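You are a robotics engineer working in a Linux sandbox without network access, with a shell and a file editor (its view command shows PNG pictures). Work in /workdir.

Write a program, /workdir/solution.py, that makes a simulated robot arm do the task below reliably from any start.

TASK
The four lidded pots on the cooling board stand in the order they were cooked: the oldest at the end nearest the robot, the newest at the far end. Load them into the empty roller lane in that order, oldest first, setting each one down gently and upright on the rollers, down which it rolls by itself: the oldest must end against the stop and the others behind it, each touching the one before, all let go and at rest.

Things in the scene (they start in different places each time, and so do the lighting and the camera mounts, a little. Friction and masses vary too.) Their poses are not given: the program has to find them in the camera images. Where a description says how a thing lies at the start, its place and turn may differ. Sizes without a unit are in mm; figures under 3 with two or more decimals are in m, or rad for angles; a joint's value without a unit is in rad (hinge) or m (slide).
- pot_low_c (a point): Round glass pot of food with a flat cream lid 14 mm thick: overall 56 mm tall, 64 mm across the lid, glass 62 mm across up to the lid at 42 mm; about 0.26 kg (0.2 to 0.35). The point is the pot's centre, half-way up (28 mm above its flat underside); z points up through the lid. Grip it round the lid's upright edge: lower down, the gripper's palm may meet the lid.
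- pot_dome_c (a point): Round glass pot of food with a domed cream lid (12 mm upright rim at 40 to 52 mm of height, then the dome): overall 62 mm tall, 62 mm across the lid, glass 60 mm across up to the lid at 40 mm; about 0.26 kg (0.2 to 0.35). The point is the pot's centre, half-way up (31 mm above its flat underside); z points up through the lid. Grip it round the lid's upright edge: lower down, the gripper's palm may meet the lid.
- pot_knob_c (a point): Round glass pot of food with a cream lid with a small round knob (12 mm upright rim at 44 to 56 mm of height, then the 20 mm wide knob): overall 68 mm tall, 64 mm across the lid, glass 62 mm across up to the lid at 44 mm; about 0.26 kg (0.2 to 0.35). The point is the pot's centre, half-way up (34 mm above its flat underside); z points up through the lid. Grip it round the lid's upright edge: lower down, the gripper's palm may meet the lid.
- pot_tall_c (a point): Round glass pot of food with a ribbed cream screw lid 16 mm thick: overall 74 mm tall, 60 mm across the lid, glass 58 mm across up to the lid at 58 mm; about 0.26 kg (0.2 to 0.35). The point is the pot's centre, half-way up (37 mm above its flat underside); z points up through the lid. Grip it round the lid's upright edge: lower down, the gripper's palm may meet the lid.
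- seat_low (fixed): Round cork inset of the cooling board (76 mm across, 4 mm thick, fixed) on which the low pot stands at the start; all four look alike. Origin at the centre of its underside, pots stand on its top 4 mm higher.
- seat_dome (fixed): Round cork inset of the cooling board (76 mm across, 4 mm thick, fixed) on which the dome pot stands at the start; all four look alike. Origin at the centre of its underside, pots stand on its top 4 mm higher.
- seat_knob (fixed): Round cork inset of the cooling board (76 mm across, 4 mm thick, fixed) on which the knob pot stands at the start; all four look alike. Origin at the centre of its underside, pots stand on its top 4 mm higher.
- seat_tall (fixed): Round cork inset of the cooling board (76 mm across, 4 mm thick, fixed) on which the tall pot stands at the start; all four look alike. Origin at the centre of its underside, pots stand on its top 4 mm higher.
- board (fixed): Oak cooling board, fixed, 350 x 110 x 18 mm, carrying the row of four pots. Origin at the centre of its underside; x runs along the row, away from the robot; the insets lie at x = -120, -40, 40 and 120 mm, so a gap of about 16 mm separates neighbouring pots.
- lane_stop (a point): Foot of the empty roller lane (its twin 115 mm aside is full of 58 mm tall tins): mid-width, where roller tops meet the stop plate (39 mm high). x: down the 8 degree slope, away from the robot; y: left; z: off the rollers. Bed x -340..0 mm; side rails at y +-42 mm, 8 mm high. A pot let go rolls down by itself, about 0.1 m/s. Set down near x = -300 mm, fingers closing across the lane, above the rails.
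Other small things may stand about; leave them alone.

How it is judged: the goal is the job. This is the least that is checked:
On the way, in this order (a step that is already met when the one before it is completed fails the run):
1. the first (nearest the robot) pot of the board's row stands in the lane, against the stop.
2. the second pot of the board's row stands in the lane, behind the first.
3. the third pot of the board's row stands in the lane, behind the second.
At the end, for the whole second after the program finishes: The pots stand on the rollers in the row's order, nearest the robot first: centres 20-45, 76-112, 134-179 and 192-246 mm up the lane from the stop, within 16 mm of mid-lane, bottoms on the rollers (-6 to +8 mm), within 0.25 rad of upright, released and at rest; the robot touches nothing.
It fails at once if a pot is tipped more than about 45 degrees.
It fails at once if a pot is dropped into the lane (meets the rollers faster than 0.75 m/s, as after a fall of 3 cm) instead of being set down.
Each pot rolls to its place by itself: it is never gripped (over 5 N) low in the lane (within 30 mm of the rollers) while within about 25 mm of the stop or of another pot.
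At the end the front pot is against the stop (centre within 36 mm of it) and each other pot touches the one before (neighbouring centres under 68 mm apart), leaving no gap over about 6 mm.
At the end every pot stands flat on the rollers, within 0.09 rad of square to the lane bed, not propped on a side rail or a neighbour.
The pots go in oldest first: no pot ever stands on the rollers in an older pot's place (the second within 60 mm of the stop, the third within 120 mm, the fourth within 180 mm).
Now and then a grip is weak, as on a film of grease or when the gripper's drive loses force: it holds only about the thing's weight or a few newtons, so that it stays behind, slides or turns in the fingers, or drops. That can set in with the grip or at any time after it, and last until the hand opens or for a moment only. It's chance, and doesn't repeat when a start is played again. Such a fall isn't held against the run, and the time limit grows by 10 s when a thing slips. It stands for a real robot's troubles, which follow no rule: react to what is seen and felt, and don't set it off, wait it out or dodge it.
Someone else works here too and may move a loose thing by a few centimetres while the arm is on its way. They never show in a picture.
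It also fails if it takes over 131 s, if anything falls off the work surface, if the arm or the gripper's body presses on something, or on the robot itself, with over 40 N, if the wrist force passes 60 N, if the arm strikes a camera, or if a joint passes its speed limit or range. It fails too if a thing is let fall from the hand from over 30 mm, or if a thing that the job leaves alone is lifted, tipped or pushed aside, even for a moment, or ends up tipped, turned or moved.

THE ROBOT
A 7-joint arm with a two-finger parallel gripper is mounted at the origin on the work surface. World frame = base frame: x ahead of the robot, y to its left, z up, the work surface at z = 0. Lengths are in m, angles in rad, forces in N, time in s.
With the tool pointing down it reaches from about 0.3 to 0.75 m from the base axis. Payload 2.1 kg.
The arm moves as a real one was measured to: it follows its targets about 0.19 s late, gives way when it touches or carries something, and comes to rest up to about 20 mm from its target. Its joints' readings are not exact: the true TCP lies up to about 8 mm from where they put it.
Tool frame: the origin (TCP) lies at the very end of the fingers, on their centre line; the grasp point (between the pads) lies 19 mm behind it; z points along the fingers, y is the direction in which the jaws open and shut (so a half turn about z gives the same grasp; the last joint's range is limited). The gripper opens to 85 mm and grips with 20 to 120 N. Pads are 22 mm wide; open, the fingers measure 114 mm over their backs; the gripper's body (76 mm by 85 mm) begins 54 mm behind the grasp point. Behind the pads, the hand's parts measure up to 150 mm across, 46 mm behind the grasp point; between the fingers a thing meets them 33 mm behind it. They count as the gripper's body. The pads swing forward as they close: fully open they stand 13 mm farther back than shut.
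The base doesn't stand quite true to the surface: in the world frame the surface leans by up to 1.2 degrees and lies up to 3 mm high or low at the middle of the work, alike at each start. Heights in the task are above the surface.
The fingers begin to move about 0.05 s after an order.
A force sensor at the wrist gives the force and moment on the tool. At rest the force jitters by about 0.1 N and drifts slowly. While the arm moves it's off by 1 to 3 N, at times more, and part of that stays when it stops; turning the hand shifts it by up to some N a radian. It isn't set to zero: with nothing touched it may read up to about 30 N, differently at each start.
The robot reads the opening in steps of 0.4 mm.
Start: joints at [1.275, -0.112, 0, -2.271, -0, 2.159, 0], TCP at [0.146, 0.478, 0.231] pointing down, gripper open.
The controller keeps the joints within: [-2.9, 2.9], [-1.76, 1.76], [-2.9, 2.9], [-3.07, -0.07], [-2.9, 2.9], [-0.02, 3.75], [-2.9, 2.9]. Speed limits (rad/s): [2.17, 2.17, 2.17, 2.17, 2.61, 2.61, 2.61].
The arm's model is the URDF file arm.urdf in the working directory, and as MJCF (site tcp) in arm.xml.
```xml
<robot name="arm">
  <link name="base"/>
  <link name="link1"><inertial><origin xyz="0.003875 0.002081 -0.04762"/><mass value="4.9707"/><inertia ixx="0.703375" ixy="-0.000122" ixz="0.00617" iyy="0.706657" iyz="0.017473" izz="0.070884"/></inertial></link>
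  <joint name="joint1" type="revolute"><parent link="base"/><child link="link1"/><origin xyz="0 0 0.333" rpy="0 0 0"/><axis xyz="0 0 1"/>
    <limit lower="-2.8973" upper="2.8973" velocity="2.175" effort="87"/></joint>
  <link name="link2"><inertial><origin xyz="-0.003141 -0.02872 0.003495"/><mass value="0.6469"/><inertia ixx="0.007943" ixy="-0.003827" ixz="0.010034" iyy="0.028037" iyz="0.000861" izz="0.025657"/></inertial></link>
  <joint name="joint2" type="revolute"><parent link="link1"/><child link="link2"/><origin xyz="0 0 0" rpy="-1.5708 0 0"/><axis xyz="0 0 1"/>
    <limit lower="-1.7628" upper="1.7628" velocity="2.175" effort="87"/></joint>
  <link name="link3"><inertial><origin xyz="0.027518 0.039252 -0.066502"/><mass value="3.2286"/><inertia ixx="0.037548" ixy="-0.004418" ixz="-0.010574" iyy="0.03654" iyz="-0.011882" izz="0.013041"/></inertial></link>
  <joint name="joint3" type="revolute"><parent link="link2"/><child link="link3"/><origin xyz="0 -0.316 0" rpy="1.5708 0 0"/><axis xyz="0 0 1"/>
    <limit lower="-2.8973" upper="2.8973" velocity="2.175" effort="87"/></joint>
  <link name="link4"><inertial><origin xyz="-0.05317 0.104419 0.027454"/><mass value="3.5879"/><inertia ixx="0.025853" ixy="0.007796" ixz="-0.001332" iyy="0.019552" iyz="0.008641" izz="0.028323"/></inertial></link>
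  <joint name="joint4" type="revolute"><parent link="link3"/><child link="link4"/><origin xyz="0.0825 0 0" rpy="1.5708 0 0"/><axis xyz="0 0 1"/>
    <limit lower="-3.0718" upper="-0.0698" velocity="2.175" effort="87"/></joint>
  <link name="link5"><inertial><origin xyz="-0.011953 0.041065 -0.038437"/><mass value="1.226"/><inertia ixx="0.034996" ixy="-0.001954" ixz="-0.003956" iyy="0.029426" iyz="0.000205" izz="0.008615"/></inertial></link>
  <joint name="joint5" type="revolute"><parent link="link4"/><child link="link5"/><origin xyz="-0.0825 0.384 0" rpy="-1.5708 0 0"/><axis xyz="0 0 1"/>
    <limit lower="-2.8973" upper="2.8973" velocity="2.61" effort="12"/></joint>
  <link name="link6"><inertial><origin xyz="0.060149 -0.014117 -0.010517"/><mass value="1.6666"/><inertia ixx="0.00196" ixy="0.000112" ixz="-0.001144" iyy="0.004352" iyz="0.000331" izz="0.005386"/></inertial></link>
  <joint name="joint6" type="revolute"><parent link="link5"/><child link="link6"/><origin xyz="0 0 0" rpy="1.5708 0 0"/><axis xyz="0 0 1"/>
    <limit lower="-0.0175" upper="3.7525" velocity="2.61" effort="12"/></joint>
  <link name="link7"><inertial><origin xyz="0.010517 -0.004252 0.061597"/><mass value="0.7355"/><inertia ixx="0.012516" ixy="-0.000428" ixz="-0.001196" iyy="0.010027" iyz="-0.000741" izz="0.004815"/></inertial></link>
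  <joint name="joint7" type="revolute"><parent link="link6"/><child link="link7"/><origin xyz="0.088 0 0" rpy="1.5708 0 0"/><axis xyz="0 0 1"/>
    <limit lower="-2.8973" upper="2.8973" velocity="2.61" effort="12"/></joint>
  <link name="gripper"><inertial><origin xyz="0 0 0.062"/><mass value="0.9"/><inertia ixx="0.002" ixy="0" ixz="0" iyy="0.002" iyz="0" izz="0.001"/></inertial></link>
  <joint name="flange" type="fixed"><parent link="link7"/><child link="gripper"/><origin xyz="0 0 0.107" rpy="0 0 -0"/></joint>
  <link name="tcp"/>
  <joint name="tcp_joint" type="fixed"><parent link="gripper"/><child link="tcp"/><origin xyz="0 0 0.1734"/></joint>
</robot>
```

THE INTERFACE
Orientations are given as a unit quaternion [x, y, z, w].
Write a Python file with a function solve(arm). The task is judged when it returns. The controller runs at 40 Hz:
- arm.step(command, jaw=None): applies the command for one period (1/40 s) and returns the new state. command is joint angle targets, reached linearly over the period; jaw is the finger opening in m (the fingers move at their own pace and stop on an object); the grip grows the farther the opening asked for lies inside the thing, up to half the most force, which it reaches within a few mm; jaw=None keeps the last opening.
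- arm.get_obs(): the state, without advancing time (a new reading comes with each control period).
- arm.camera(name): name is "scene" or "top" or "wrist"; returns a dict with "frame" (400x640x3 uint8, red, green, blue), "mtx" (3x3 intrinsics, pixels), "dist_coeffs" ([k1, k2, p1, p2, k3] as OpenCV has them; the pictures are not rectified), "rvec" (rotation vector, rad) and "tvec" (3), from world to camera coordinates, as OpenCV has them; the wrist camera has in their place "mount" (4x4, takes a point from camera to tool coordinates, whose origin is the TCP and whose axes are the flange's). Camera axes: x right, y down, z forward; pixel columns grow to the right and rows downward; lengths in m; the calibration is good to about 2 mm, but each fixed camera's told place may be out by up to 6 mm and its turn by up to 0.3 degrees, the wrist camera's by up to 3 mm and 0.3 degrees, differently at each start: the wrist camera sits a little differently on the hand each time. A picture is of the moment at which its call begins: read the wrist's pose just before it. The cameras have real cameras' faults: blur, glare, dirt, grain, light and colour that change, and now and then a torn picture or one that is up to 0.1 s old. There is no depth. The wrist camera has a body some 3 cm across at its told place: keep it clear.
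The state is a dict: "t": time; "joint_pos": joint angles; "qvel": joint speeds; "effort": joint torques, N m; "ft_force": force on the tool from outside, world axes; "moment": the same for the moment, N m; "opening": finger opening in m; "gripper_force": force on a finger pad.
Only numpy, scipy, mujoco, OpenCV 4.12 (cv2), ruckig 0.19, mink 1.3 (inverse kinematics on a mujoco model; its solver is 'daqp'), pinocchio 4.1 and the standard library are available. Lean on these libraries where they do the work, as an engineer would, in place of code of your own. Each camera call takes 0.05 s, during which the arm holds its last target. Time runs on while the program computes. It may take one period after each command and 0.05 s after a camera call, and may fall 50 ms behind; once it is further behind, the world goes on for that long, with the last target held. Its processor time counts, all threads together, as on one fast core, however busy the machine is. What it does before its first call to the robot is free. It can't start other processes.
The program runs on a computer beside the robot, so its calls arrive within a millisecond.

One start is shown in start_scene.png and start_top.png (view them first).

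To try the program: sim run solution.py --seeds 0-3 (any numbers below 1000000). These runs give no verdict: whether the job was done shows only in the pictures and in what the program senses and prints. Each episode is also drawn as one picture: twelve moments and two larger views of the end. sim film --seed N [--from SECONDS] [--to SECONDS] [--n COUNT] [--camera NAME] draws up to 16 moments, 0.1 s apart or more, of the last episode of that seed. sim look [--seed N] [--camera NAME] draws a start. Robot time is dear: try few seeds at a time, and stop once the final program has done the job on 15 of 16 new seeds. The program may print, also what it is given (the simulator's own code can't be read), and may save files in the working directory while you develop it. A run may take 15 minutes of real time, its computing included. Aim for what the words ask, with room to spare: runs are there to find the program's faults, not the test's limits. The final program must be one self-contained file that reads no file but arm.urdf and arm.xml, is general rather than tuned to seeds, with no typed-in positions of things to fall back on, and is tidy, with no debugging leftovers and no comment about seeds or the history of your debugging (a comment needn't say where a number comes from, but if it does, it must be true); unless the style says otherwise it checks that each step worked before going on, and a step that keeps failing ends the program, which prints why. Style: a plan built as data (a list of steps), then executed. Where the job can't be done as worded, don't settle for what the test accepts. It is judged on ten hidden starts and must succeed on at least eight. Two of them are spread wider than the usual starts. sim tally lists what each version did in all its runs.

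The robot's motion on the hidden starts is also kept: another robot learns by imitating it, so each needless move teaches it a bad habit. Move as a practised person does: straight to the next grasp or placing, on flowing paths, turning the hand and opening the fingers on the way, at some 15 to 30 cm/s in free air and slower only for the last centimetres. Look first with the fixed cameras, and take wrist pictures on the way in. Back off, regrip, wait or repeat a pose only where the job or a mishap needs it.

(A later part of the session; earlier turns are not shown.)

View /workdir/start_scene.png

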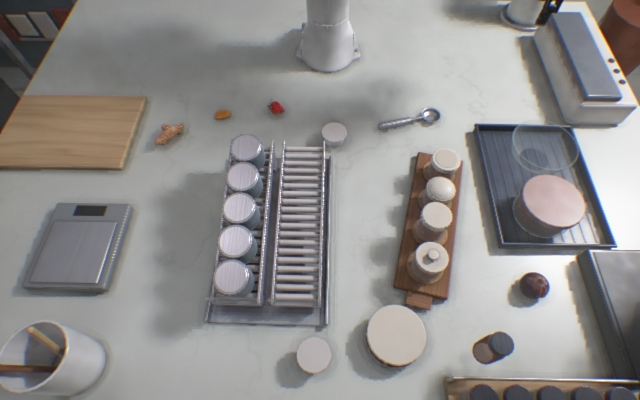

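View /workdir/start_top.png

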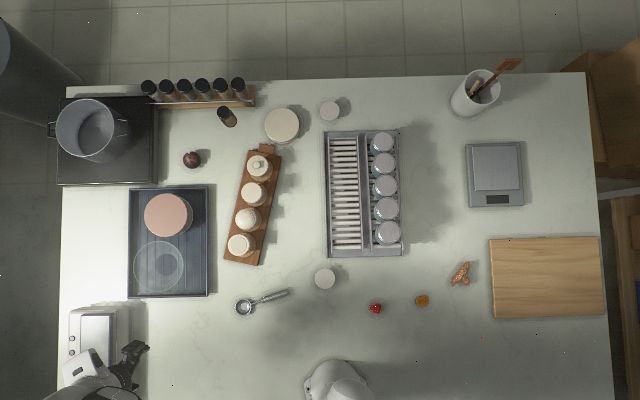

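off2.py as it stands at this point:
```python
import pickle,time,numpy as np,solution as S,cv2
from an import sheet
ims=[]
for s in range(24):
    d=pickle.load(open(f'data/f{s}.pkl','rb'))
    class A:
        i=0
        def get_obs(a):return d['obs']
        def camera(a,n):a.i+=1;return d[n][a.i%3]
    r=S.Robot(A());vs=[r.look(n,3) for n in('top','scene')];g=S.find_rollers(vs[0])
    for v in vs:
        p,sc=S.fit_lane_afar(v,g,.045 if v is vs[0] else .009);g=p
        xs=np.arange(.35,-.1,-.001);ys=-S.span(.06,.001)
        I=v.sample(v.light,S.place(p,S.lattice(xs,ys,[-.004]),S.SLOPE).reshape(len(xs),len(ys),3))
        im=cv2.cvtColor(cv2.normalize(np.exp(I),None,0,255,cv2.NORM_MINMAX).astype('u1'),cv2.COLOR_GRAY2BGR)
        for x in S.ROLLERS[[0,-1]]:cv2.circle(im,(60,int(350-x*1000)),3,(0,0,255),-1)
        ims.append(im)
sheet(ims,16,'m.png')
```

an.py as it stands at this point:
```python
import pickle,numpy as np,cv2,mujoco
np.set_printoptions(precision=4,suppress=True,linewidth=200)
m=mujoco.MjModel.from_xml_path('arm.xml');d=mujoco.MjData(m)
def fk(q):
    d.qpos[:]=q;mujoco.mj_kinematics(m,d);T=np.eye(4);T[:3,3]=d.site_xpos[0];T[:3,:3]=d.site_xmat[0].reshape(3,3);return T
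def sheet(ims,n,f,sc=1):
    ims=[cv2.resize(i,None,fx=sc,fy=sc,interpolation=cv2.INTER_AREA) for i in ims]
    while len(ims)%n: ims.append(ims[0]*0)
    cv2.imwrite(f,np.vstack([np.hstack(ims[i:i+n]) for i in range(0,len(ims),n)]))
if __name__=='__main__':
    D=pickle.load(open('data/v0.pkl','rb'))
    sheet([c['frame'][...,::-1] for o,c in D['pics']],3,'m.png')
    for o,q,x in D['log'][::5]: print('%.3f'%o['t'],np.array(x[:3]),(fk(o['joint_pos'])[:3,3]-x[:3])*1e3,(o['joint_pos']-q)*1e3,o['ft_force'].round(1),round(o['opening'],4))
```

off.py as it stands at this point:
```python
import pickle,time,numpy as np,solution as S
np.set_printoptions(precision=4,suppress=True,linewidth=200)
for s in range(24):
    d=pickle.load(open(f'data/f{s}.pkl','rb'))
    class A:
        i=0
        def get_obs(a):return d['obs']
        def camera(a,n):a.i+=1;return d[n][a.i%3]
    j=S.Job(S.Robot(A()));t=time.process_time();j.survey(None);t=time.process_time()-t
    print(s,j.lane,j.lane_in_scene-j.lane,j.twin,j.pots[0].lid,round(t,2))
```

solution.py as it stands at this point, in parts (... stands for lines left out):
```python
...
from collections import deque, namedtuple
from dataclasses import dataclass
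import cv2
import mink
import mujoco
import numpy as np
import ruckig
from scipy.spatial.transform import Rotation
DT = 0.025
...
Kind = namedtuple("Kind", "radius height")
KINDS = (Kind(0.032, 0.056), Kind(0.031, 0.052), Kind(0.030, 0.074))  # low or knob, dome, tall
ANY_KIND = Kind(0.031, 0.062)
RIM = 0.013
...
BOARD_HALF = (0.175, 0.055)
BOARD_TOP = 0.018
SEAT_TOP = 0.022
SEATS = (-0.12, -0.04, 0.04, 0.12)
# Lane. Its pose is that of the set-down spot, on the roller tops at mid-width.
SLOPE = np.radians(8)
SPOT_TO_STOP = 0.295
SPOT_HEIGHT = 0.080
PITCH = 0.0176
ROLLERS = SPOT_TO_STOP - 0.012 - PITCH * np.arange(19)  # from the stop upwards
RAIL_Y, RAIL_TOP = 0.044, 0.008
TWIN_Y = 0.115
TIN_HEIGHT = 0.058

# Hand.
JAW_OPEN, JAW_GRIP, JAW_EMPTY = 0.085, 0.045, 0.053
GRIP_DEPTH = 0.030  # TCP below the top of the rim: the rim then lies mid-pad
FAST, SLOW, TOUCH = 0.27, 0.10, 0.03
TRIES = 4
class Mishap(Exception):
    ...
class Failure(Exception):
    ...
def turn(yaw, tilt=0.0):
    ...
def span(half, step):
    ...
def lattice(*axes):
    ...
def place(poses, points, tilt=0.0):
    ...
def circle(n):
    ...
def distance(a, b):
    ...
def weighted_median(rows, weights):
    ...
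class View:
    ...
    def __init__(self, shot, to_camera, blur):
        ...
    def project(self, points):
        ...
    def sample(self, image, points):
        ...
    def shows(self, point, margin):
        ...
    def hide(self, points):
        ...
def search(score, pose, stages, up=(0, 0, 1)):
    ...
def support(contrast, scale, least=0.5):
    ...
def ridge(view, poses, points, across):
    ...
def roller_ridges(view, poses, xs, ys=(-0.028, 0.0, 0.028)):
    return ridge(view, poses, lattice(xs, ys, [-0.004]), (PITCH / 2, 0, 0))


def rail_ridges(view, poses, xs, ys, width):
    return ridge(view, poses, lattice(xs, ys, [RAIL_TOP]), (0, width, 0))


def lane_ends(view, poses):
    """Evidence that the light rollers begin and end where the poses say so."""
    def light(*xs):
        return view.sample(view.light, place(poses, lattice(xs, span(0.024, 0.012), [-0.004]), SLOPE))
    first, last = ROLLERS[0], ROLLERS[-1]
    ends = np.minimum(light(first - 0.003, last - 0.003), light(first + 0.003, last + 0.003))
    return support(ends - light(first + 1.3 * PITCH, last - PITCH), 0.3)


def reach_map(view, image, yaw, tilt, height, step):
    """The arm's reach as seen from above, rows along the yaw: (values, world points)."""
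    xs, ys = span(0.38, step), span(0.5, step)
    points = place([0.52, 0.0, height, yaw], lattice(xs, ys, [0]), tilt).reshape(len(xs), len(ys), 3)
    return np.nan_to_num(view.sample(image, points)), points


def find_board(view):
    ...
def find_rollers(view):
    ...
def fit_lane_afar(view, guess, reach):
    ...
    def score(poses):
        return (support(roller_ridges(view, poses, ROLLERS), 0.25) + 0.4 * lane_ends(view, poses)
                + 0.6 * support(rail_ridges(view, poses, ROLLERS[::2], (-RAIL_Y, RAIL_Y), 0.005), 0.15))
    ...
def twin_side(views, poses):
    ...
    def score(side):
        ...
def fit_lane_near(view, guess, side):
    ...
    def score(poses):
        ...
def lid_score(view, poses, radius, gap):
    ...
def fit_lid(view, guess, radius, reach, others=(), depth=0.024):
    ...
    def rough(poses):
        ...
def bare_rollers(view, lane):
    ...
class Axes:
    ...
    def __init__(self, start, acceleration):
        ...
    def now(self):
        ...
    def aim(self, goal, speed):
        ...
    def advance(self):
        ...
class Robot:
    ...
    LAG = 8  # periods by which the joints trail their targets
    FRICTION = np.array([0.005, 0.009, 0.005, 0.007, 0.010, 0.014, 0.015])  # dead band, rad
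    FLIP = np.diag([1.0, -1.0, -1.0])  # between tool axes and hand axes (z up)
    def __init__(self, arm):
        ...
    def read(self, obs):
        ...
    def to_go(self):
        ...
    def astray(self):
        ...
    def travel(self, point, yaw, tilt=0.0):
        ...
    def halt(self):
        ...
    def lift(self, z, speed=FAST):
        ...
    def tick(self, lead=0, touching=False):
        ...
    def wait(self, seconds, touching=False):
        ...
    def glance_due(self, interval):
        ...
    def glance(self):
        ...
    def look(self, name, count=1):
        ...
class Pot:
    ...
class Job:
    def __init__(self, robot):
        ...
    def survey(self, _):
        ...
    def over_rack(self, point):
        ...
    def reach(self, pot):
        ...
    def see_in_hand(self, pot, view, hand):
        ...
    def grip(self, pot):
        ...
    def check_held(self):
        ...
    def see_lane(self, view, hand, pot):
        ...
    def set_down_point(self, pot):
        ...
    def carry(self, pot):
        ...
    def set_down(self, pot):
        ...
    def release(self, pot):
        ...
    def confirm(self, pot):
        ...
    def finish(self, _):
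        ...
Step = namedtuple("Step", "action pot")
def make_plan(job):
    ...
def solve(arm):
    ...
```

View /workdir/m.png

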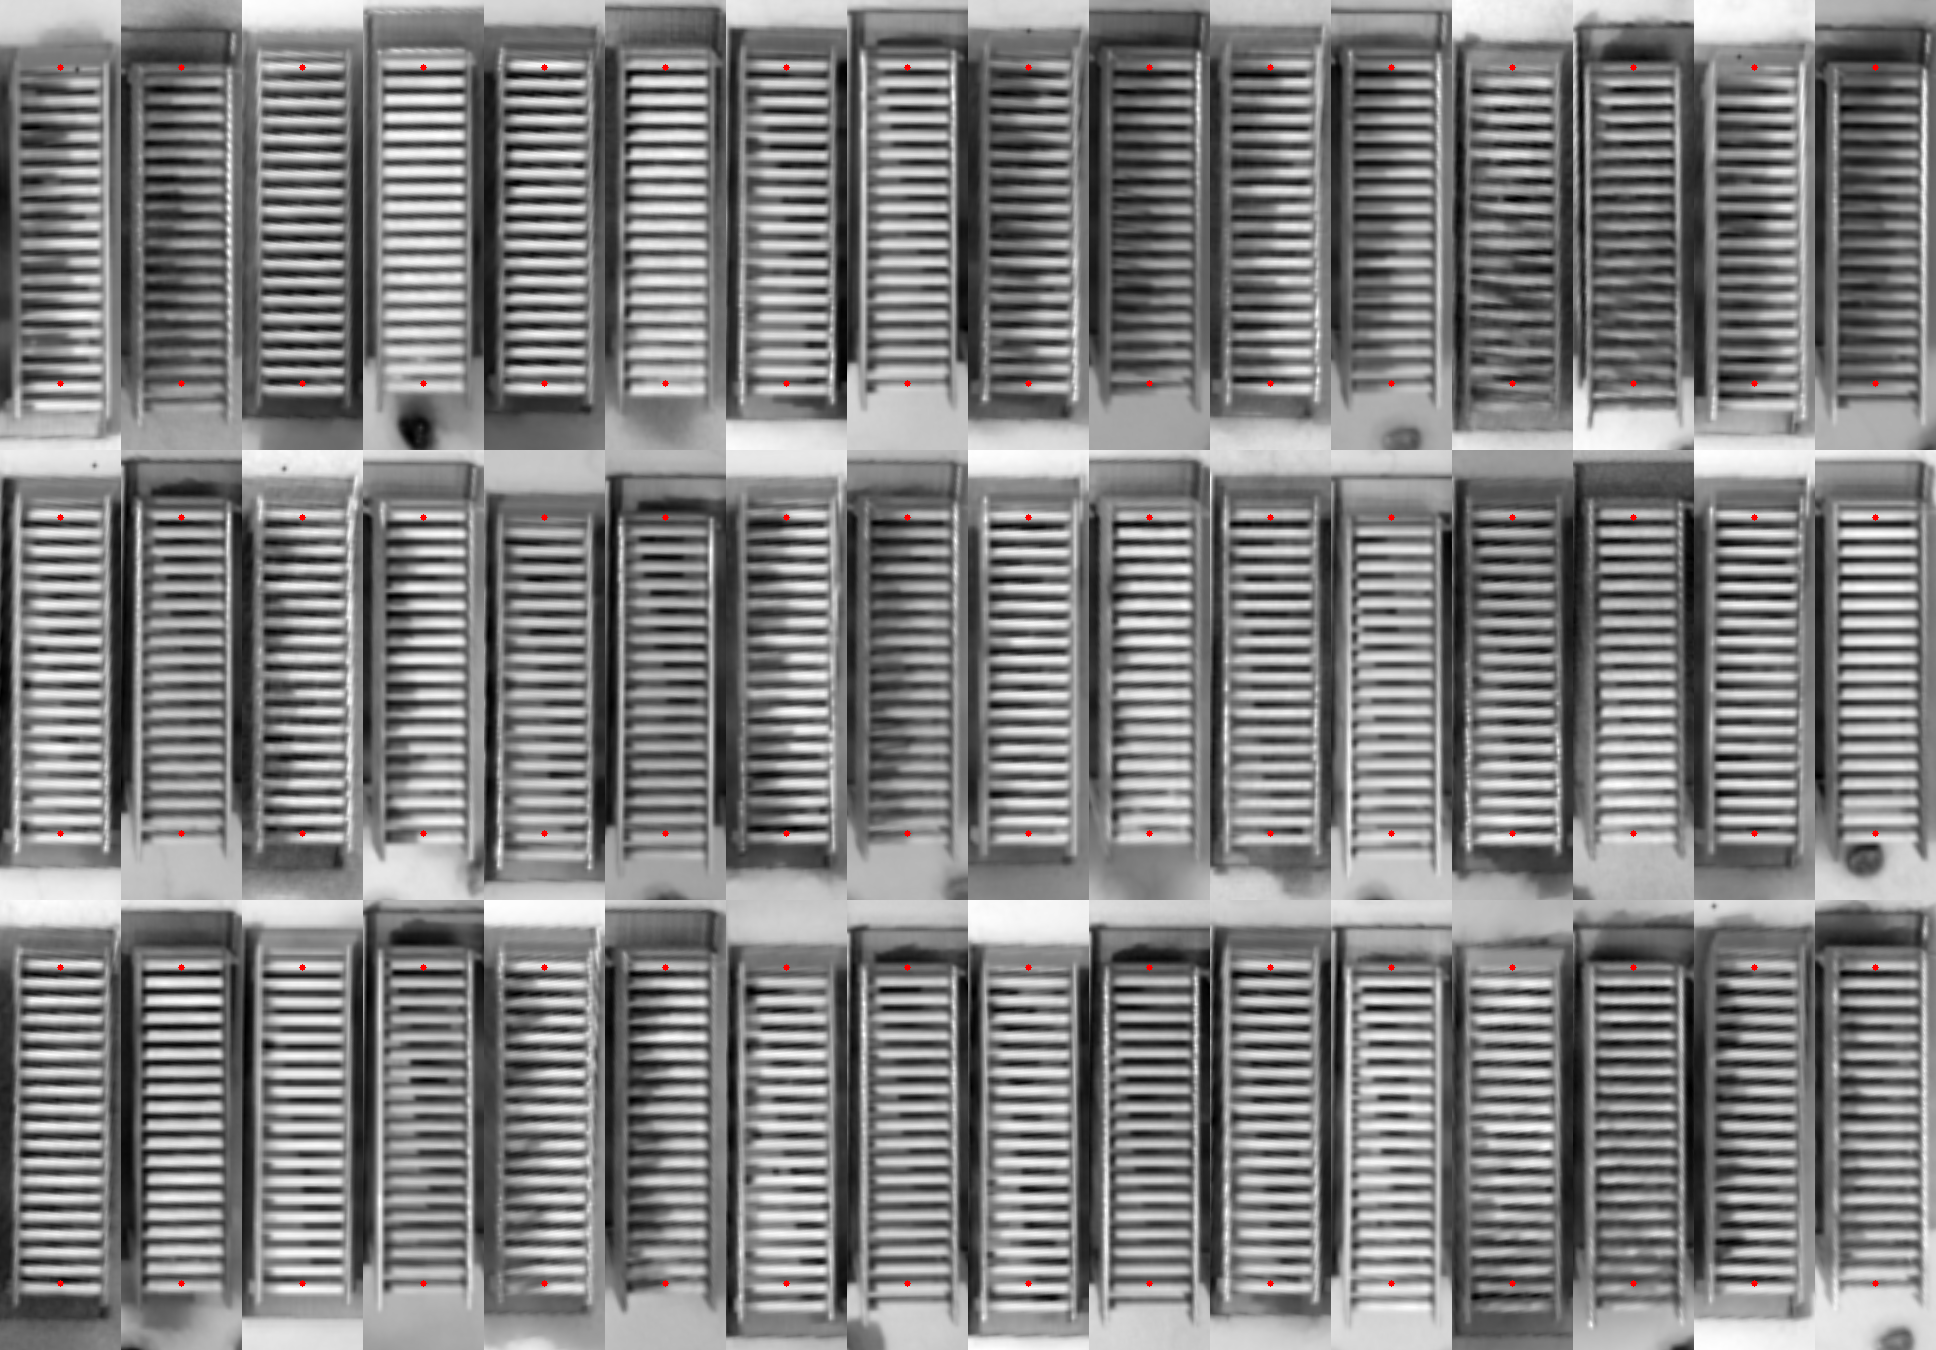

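```bash
cd /workdir; python - <<'E'
s=open('solution.py').read()
a=s.index('def lane_ends');b=s.index('def reach_map')
s=s[:a]+'''def lane_ends(view, poses):
    """Evidence that the dark gaps below the rollers begin and end where the poses say so."""
    def gap(x):
        middle, above, below = (view.sample(view.light, place(
            poses, lattice([x + k * 0.007], span(0.03, 0.006), [-0.004]), SLOPE)) for k in (0, -1, 1))
        return support(np.maximum(np.minimum(above, below) - middle, 0), 0.15)
    return (gap(ROLLERS[0] + PITCH / 2) - gap(ROLLERS[0] + 1.5 * PITCH)
            + gap(ROLLERS[-1] + PITCH / 2) - gap(ROLLERS[-1] - PITCH / 2))


'''+s[b:]
s=s.replace("0.4 * lane_ends","0.2 * lane_ends")
open('solution.py','w').write(s)
E
python off2.py; python off.py | tail -3
```

View /workdir/m.png

```text
21 [ 0.4137 -0.1638  0.08    0.1048] [ 0.006  -0.0013  0.      0.    ] -1 [0.3924 0.2271 0.084 ] 0.33
22 [ 0.3998 -0.0843  0.08   -0.1473] [-0.0018  0.0035 -0.     -0.0023] -1 [0.3841 0.1684 0.084 ] 0.32
23 [ 0.412  -0.2338  0.08   -0.1125] [-0.      0.0046  0.      0.0028] 1 [0.3941 0.2114 0.084 ] 0.33
```

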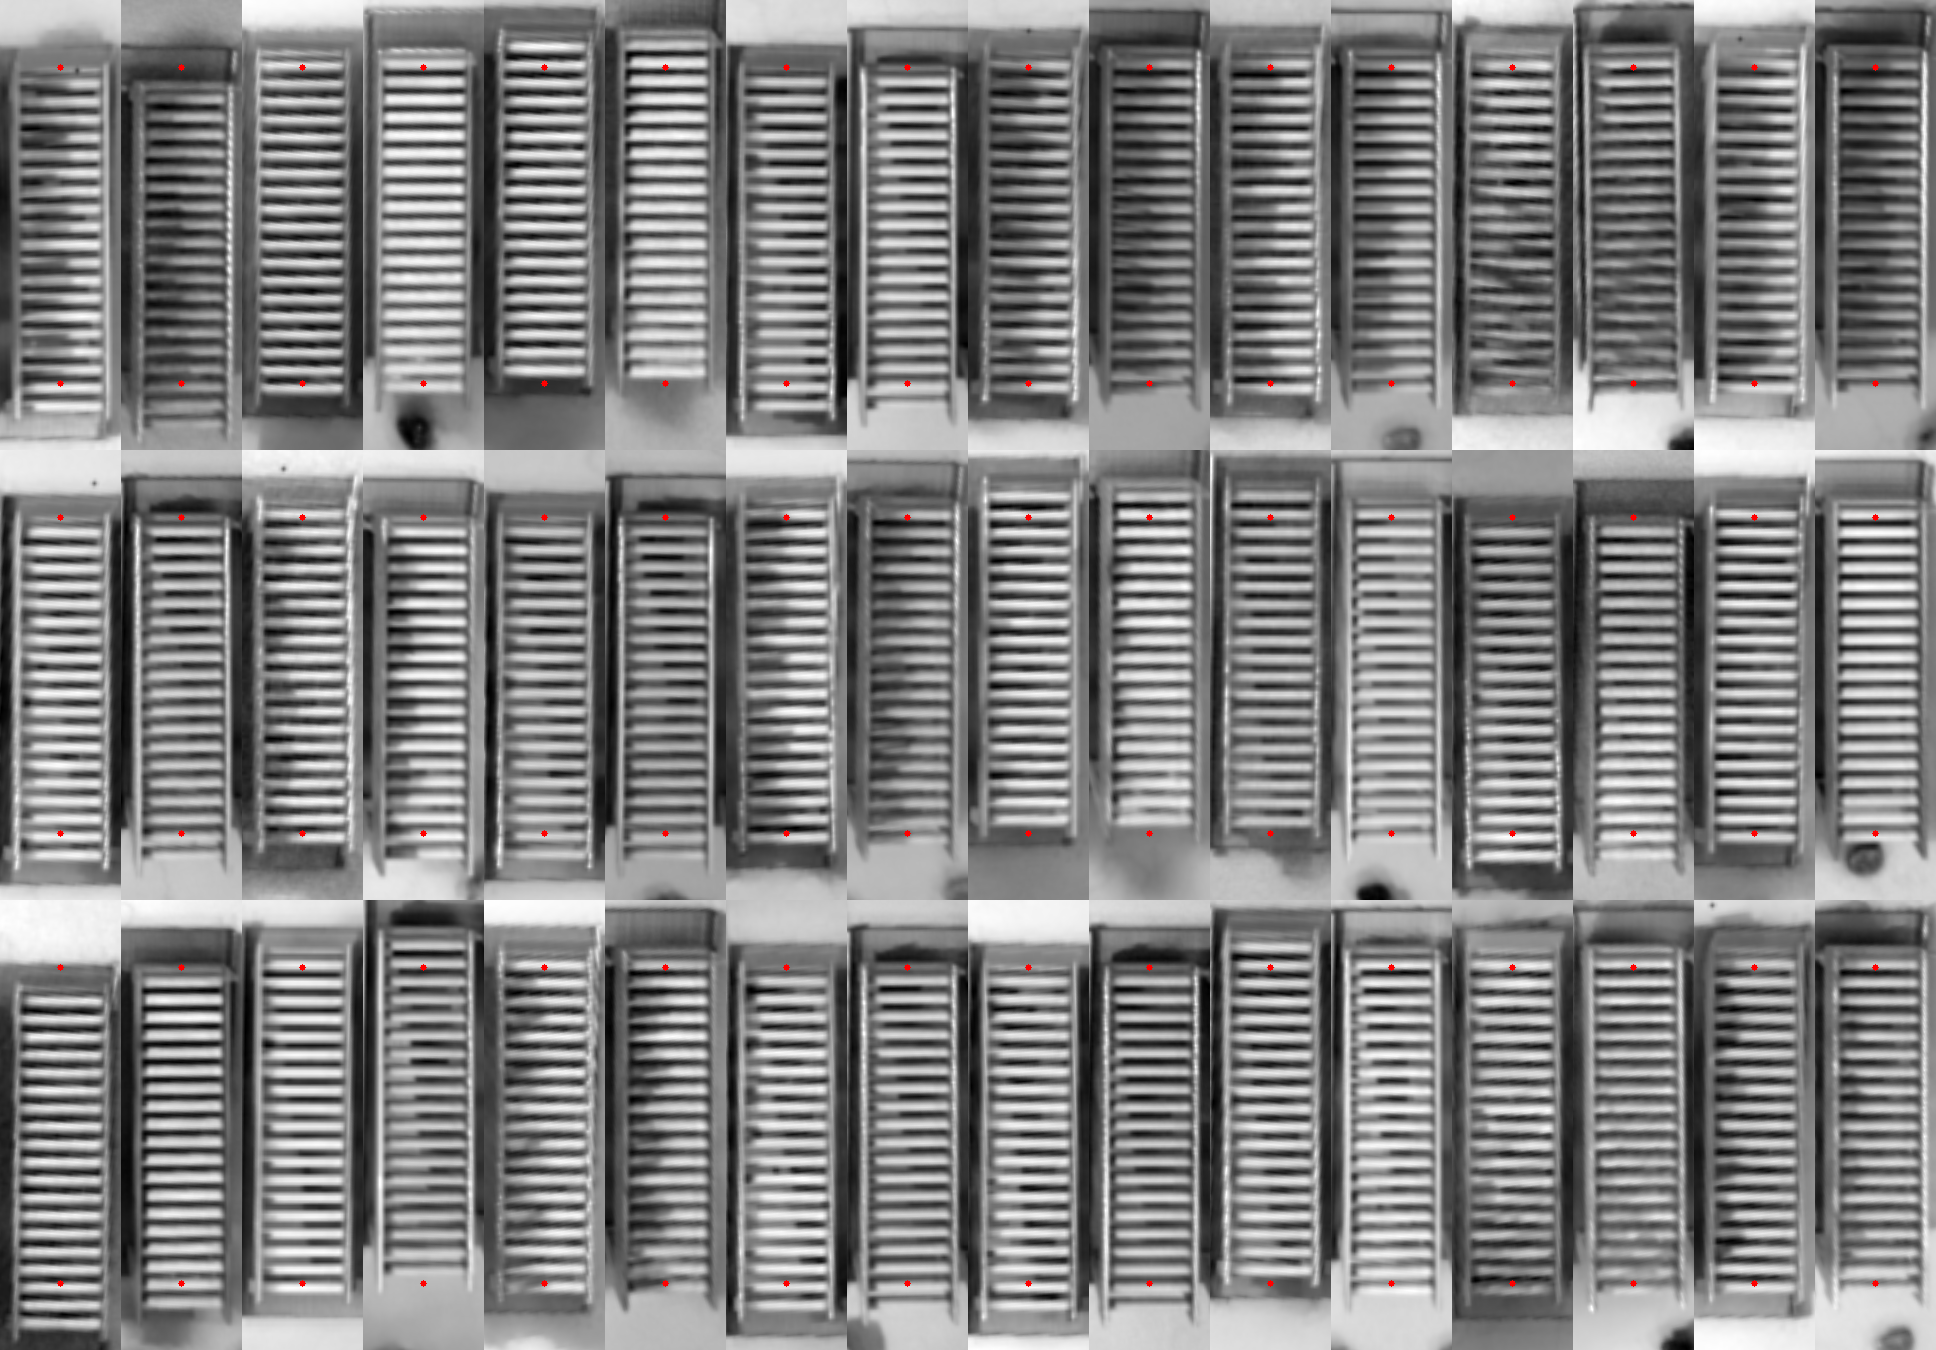

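```bash
cd /workdir; cat > off3.py <<'E'
import pickle,time,numpy as np,solution as S,cv2
from an import sheet
rows=[]
for s in range(24):
    d=pickle.load(open(f'data/f{s}.pkl','rb'))
    class A:
        i=0
        def get_obs(a):return d['obs']
        def camera(a,n):a.i+=1;return d[n][a.i%3]
    r=S.Robot(A());vs=[r.look(n,3) for n in('top','scene')];g=S.find_rollers(vs[0]);o=[]
    for v in vs:
        p,sc=S.fit_lane_afar(v,g,.045 if v is vs[0] else .009);g=p
        xs=np.arange(-.12,.38,.001);ys=S.span(.024,.002)
        I=v.sample(v.light,S.place(p,S.lattice(xs,ys,[-.075])).reshape(len(xs),len(ys),3)).mean(1)
        e=I[8:]-I[:-8];x=xs[4:-4]
        f=np.where(x>.29,e,-9).argmax();n=np.where(x<-.045,-e,-9).argmax()
        o+=[x[f]*1e3,e[f],x[n]*1e3,-e[n]]
    print(s,np.round(o,2))
E
python off3.py
```

```text
0 [313.     0.14 -50.     0.67 298.     0.28 -60.     0.34]
1 [323.     0.22 -76.     0.26 333.     0.24 -54.     0.52]
2 [299.     1.06 -56.     0.24 353.     0.44 -62.     0.42]
3 [311.     0.33 -53.     0.56 315.     0.36 -46.     0.56]
4 [327.     0.34 -73.     0.4  332.     0.44 -52.     0.44]
5 [329.     0.33 -75.     0.27 331.     0.38 -55.     0.41]
6 [ 327.      0.46  -75.      0.25  336.      0.47 -102.      0.37]
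7 [329.     0.31 -75.     0.22 333.     0.42 -75.     0.35]
8 [311.     0.36 -52.     0.59 315.     0.41 -93.     0.48]
9 [328.     0.25 -76.     0.18 314.     0.39 -47.     0.36]
10 [311.     0.33 -55.     0.4  316.     0.39 -71.     0.56]
11 [328.     0.23 -74.     0.28 332.     0.35 -51.     0.39]
12 [299.     1.07 -58.     0.16 350.     0.32 -58.     0.23]
13 [302.     0.96 -59.     0.2  334.     0.34 -55.     0.36]
14 [311.     0.23 -50.     0.7  314.     0.38 -84.     0.51]
15 [327.     0.32 -76.     0.19 332.     0.34 -53.     0.41]
16 [291.     0.42 -71.     0.94 312.     0.39 -48.     0.49]
17 [328.     0.39 -73.     0.24 290.     0.82 -52.     0.51]
18 [327.     0.35 -74.     0.23 332.     0.42 -55.     0.31]
19 [312.     0.29 -52.     0.56 292.     0.4  -63.     0.55]
20 [312.     0.32 -52.     0.77 315.     0.33 -46.     0.43]
21 [300.     1.03 -56.     0.27 300.     0.39 -56.     0.48]
22 [332.     0.32 -76.     0.17 336.     0.3  -74.     0.39]
23 [330.     0.34 -73.     0.26 333.     0.43 -72.     0.34]
```

```bash
cd /workdir; python - <<'E'
s=open('solution.py').read()
a=s.index('def lane_ends');b=s.index('def reach_map')
s=s[:a]+'''def tray_ends(view, poses):
    """Contrast at both ends of the rack's grey base tray; it tells one roller from the next."""
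    def light(x):
        return view.sample(view.light, place(poses, lattice([x], span(0.024, 0.008), [0.005 - SPOT_HEIGHT])))
    return sum(support(light(x + outward) - light(x - outward), 0.15)
               for x, outward in zip(TRAY_ENDS, (-0.005, 0.005)))


'''+s[b:]
s=s.replace("0.2 * lane_ends","0.2 * tray_ends").replace("TWIN_Y = 0.115\n","TRAY_ENDS = (-0.074, 0.329)\nTWIN_Y = 0.115\n")
open('solution.py','w').write(s)
E
python off3.py; cat solution.py devtail.py > dev.py; sim run dev.py --seeds 0-1
```

```text
0 [312.     0.14 -50.     0.67 316.     0.27 -65.     0.34]
1 [323.     0.22 -76.     0.26 333.     0.24 -54.     0.53]
2 [326.     0.36 -74.     0.23 334.     0.44 -59.     0.44]
3 [328.     0.33 -75.     0.27 301.     0.39 -50.     0.49]
4 [327.     0.34 -73.     0.4  333.     0.44 -51.     0.44]
5 [329.     0.33 -75.     0.27 331.     0.38 -55.     0.41]
6 [ 327.      0.46  -75.      0.25  336.      0.47 -102.      0.37]
7 [329.     0.31 -75.     0.22 333.     0.42 -75.     0.35]
8 [328.     0.36 -74.     0.3  333.     0.41 -75.     0.48]
9 [328.     0.25 -76.     0.18 332.     0.39 -74.     0.34]
10 [327.     0.33 -75.     0.25 305.     0.46 -53.     0.56]
11 [326.     0.23 -75.     0.28 333.     0.35 -50.     0.38]
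12 [326.     0.32 -76.     0.16 331.     0.32 -55.     0.3 ]
13 [329.     0.3  -76.     0.21 334.     0.34 -55.     0.37]
14 [328.     0.23 -76.     0.36 333.     0.38 -65.     0.51]
15 [326.     0.32 -77.     0.19 332.     0.34 -53.     0.42]
16 [326.     0.42 -76.     0.22 331.     0.39 -50.     0.49]
17 [328.     0.39 -73.     0.24 290.     0.82 -52.     0.51]
18 [326.     0.35 -75.     0.23 333.     0.42 -54.     0.32]
19 [328.     0.29 -76.     0.3  309.     0.4  -46.     0.56]
20 [329.     0.32 -74.     0.3  333.     0.33 -48.     0.39]
21 [327.     0.39 -74.     0.27 315.     0.38 -74.     0.47]
22 [315.     0.32 -52.     0.6  317.     0.29 -49.     0.39]
23 [329.     0.34 -74.     0.26 333.     0.43 -72.     0.34]
seed 0: stopped at 38.93 s: the program stopped with an error, or used up its computing time (38.93 s, 0.13 s of it while the program computed)
  peaks (forces smoothed over 0.04 s; joint_speed as a share of its limit): {'wrist_N': 16.5, 'joint_speed': 0.28}
  printed:
    Traceback (most recent call last):
      File "/workdir/dev.py", line 671, in solve
        print(name);pickle.dump(D,open(name,'wb'))
                    ~~~~~~~~~~~^^^^^^^^^^^^^^^^^^^
    OSError: [Errno 27] File too large
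    bare [0.10999999940395355, 0.07999999821186066, 0.3700000047683716, 0.36000001430511475, 0.4099999964237213, 0.5, 0.6800000071525574, 0.6200000047683716, 0.5400000214576721, 0.5699999928474426, 0.6700000166893005, 0.5, 0.44999998807907104, 0.5, 0.4000000059604645, 0.27000001072883606, 0.10000000149011612, 0.07000000029802322, -0.12999999523162842]
    grip 4.78 0.058352999999999995 [0.4397 0.2252 0.0945] [0.4395 0.2251 0.0657]
    hand 4.86 [ 0.0004 -0.0009  0.0298] 0.35
    hand 5.28 [-0.001   0.0003  0.0328] 0.36
    hand 5.71 [-0.0017  0.0048  0.0368] 0.25
    hand 6.16 [0.0024 0.0027 0.0248] 0.28
    hand 6.58 [ 0.0042 -0.0008  0.0168] 0.3
    hand 6.98 [0.0048 0.0022 0.0158] 0.25
    hand 7.26 [0.0032 0.0028 0.0218] 0.26
    lane 7.26 [ 0.4874 -0.2185  0.07   -0.0927] 0.91 [ 0.04 -0.17 -0.03]
    hand 7.53 [0.0073 0.0022 0.0088] 0.23
    lane 7.53 [ 0.4843 -0.2184  0.068  -0.0877] 0.7 [ 0.03 -0.   -0.16]
    hand 7.81 [0.0042 0.0026 0.0168] 0.23
    lane 7.81 [ 0.4815 -0.2146  0.08   -0.0927] 0.56 [ 0.01 -0.04 -0.11]
    hand 8.08 [0.0031 0.0022 0.0188] 0.22
    lane 8.08 [ 0.4845 -0.2154  0.076  -0.1027] 0.58 [ 0.02 -0.01  0.02]
    hand 8.36 [0.0042 0.0026 0.0168] 0.23
    lane 8.36 [ 0.483  -0.2142  0.076  -0.0877] 0.7 [ 0.01 -0.   -0.04]
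    touch 9.03 -0.0003 [ 0.0041 -0.0033 -0.0083]
    bare [0.07999999821186066, -0.1899999976158142, -0.019999999552965164, -0.0, 0.09000000357627869, 0.38999998569488525, 0.6100000143051147, 0.5299999713897705, 0.47999998927116394, 0.5099999904632568, 0.47999998927116394, 0.4099999964237213, 0.4000000059604645, 0.4699999988079071, 0.4099999964237213, 0.33000001311302185, 0.12999999523162842, 0.03999999910593033, -0.25]
    grip 15.28 0.062022999999999995 [0.5157 0.2065 0.0845] [0.5167 0.2071 0.0574]
    hand 15.36 [-0.0012  0.0031  0.0291] 0.39
    hand 15.81 [-0.0006  0.002   0.0281] 0.41
    hand 16.23 [-0.0009  0.0023  0.0331] 0.29
    hand 16.66 [-0.0026  0.0035  0.0381] 0.22
    hand 17.11 [-0.0019  0.0003  0.0331] 0.26
    hand 17.43 [0.0015 0.0021 0.0231] 0.35
    hand 17.73 [0.0023 0.0035 0.0211] 0.31
    lane 17.73 [ 0.4859 -0.2174  0.07   -0.0977] 0.72 [-0.01 -0.16 -0.06]
    hand 18.03 [0.0023 0.0035 0.0211] 0.28
    lane 18.03 [ 0.483  -0.2152  0.076  -0.1027] 0.33 [ 0.03  0.   -0.14]
    hand 18.33 [0.0012 0.0031 0.0221] 0.29
    lane 18.33 [ 0.483  -0.2142  0.078  -0.0727] 0.5 [ 0.03 -0.01  0.03]
    hand 18.63 [0.0012 0.0031 0.0221] 0.29
    lane 18.63 [ 0.4845 -0.2149  0.076  -0.0927] 0.56 [-0. -0.  0.]
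    hand 18.91 [0.0017 0.0031 0.0221] 0.29
    lane 18.91 [ 0.483  -0.2147  0.076  -0.1027] 0.56 [ 0.   -0.   -0.02]
    touch 19.53 0.0032 [ 0.0045 -0.0007  0.0031]
    bare [0.07000000029802322, -0.12999999523162842, -0.009999999776482582, -0.07000000029802322, -0.28999999165534973, -0.03999999910593033, -0.019999999552965164, -0.07999999821186066, 0.07000000029802322, 0.4699999988079071, 0.47999998927116394, 0.4099999964237213, 0.41999998688697815, 0.4699999988079071, 0.4000000059604645, 0.33000001311302185, 0.09000000357627869, -0.019999999552965164, -0.27000001072883606]
    grip 23.81 0.062389999999999994 [0.5934 0.1881 0.0842] [0.5949 0.1888 0.0514]
    hand 23.88 [-0.0003  0.002   0.0318] 0.39
    hand 24.31 [-0.0003  0.0015  0.0318] 0.41
    hand 24.73 [0.005  0.0025 0.0158] 0.32
    hand 25.16 [0.0072 0.0004 0.0088] 0.31
    hand 25.61 [0.0058 0.0011 0.0128] 0.31
    hand 25.93 [ 0.0105  0.0004 -0.0022] 0.28
    hand 26.23 [-0.0015  0.0004 -0.0022] 0.32
    lane 26.23 [ 0.4859 -0.2175  0.068  -0.0777] 0.62 [-0.07 -0.12 -0.05]
    hand 26.53 [-0.0105 -0.0029  0.0078] 0.36
    lane 26.53 [ 0.4873 -0.2185  0.068  -0.0977] 0.23 [ 0.06  0.02 -0.11]
    hand 26.83 [-0.0184 -0.002   0.0168] 0.31
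    lane 26.83 [ 0.489  -0.2165  0.066  -0.0577] 0.33 [ 0.08 -0.02 -0.  ]
    hand 27.13 [-0.0116 -0.0032  0.0098] 0.3
    lane 27.13 [ 0.4845 -0.2158  0.066  -0.0527] 0.5 [ 0.03 -0.01 -0.03]
    hand 27.41 [-0.0169 -0.0063  0.0188] 0.29
    lane 27.41 [ 0.4829 -0.2172  0.068  -0.1027] 0.3 [-0.01 -0.01 -0.08]
    touch 28.28 -0.0084 [ 0.0044 -0.0016 -0.0066]
    bare [0.07000000029802322, -0.07999999821186066, -0.009999999776482582, -0.03999999910593033, -0.23000000417232513, -0.07000000029802322, -0.019999999552965164, -0.20000000298023224, -0.2800000011920929, -0.07000000029802322, -0.0, -0.10999999940395355, 0.029999999329447746, 0.5699999928474426, 0.5199999809265137, 0.38999998569488525, 0.10999999940395355, 0.029999999329447746, -0.2199999988079071]
    grip 32.58 0.060188 [0.6746 0.1697 0.075 ] [0.6765 0.1705 0.0455]
    hand 32.66 [0.0022 0.0047 0.0185] 0.22
    hand 33.08 [0.003  0.0042 0.0155] 0.22
    hand 33.51 [0.0032 0.0042 0.0185] 0.25
    hand 33.93 [0.0054 0.0019 0.0065] 0.31
    hand 34.38 [ 0.0098 -0.0022 -0.0065] 0.39
    hand 34.76 [ 0.0104 -0.0008 -0.0085] 0.37
    hand 35.03 [-0.0082 -0.002   0.0175] 0.38
    lane 35.03 [ 0.4828 -0.2177  0.07   -0.1027] 0.66 [-0.13 -0.13 -0.06]
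    hand 35.31 [-0.016  -0.003   0.0235] 0.35
    lane 35.31 [ 0.4917 -0.2207  0.078  -0.0627] 0.33 [ 0.04  0.03 -0.12]
    hand 35.61 [-0.0125 -0.0044  0.0185] 0.36
    lane 35.61 [ 0.4887 -0.2206  0.076  -0.0777] 0.27 [ 0.05  0.   -0.13]
    hand 35.88 [-0.0168 -0.0062  0.0265] 0.34
    lane 35.88 [ 0.4829 -0.2172  0.068  -0.0927] 0.32 [ 0.01 -0.01  0.01]
    hand 36.16 [-0.0094 -0.0017  0.0155] 0.39
    lane 36.16 [ 0.4844 -0.2164  0.068  -0.0927] 0.65 [0.01 0.   0.01]
    hand 36.43 [-0.0068 -0.0023  0.0145] 0.36
    lane 36.43 [ 0.483  -0.2142  0.076  -0.0977] 0.77 [-0.01 -0.03 -0.11]
    Stopped: set_down 37.4583 it did not meet the rollers
    data/r45429274.pkl
seed 1: ran (25.41 s, 0.23 s of it while the program computed)
  peaks (forces smoothed over 0.04 s; joint_speed as a share of its limit): {'wrist_N': 12.51, 'joint_speed': 0.33}
  printed:
    bare [0.14000000059604645, 0.3499999940395355, 0.4000000059604645, 0.4699999988079071, 0.5699999928474426, 0.5799999833106995, 0.6200000047683716, 0.7099999785423279, 0.699999988079071, 0.699999988079071, 0.75, 0.7099999785423279, 0.6800000071525574, 0.6299999952316284, 0.6299999952316284, 0.5299999713897705, 0.28999999165534973, 0.27000001072883606, 0.27000001072883606]
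    grip 3.58 0.062022999999999995 [0.3713 0.2647 0.0855] [0.3749 0.2672 0.0567]
    hand 3.65 [-0.0024 -0.0021  0.0278] 0.54
    hand 4.08 [-0.0024 -0.0026  0.0278] 0.56
    hand 4.53 [ 0.0012 -0.0022  0.0348] 0.3
    hand 4.97 [ 0.0008 -0.003   0.0368] 0.34
    hand 5.4 [ 0.0007 -0.0033  0.0348] 0.34
    hand 5.7 [-0.0012 -0.0038  0.0398] 0.34
    lane 5.7 [ 0.3818 -0.131   0.068   0.1298] 0.81 [-0.02 -0.24  0.03]
    hand 5.97 [ 0.0061 -0.003   0.0188] 0.39
    lane 5.97 [ 0.3796 -0.1242  0.08    0.1198] 0.82 [ 0.   -0.06 -0.08]
    hand 6.25 [ 0.0061 -0.003   0.0188] 0.49
    lane 6.25 [ 0.3804 -0.1181  0.078   0.0398] 0.43 [ 0.08 -0.04  0.02]
    hand 6.62 [ 0.0042 -0.0037  0.0228] 0.47
    lane 6.62 [ 0.3804 -0.1186  0.078   0.0698] 0.5 [ 0.02 -0.01  0.06]
    touch 7.53 -0.0027 [ 0.0014 -0.0021  0.0035]
    bare [-0.2199999988079071, -0.05999999865889549, -0.009999999776482582, -0.009999999776482582, -0.23000000417232513, 0.46000000834465027, 0.6200000047683716, 0.699999988079071, 0.7099999785423279, 0.7099999785423279, 0.7400000095367432, 0.7200000286102295, 0.6800000071525574, 0.6299999952316284, 0.6299999952316284, 0.5299999713897705, 0.36000001430511475, 0.30000001192092896, 0.27000001072883606]
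    grip 11.35 0.062022999999999995 [0.4547 0.2671 0.083 ] [0.4552 0.2685 0.0527]
    hand 11.43 [ 0.0042 -0.0025  0.0243] 0.49
    hand 11.88 [ 0.0042 -0.0025  0.0243] 0.49
    hand 12.32 [ 0.0006 -0.0019  0.0353] 0.32
    hand 12.75 [ 0.0004 -0.0033  0.0363] 0.35
    hand 13.2 [-0.0004 -0.0036  0.0383] 0.37
    hand 13.47 [-0.001  -0.0042  0.0413] 0.3
    lane 13.47 [ 0.3759 -0.1186  0.094   0.0998] 0.94 [-0.04 -0.24  0.  ]
    hand 13.75 [ 0.0045 -0.0058  0.0263] 0.29
    lane 13.75 [ 0.3817 -0.13    0.066   0.1298] 0.93 [-0.05 -0.05 -0.08]
    touch 13.97 0.0191 [0.0026 0.0059 0.0035]
    bare [-0.2199999988079071, -0.05000000074505806, -0.009999999776482582, -0.009999999776482582, -0.3199999928474426, -0.029999999329447746, -0.0, -0.11999999731779099, -0.20999999344348907, 0.4399999976158142, 0.6600000262260437, 0.699999988079071, 0.6899999976158142, 0.6299999952316284, 0.6299999952316284, 0.5299999713897705, 0.3400000035762787, 0.30000001192092896, 0.25]
    grip 18.65 0.060188 [0.5329 0.2777 0.076 ] [0.5305 0.2776 0.0452]
    hand 18.73 [ 0.0032 -0.0028  0.0328] 0.28
    hand 19.18 [ 0.0032 -0.0028  0.0328] 0.3
    hand 19.62 [ 0.0193 -0.0044  0.0288] 0.22
    hand 20.05 [ 0.0185 -0.0048  0.0298] 0.21
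    hand 20.5 [ 0.0185 -0.0043  0.0298] 0.21
    hand 20.8 [ 0.0185 -0.0043  0.0298] 0.2
    hand 21.1 [ 0.0185 -0.0043  0.0298] 0.2
    lane 21.1 [ 0.3834 -0.1313  0.062   0.1098] 0.99 [-0.1  -0.11 -0.05]
    hand 21.4 [ 0.0185 -0.0043  0.0298] 0.21
    lane 21.4 [ 0.3832 -0.1298  0.066   0.1098] 0.81 [-0.    0.02 -0.09]
    Stopped: set_down 22.55 it did not meet the rollers
    data/r45428581.pkl
seed 0 drawn, picture: /workdir/pics/film_29_0.png
seed 1 drawn, picture: /workdir/pics/film_29_1.png
2 run
```

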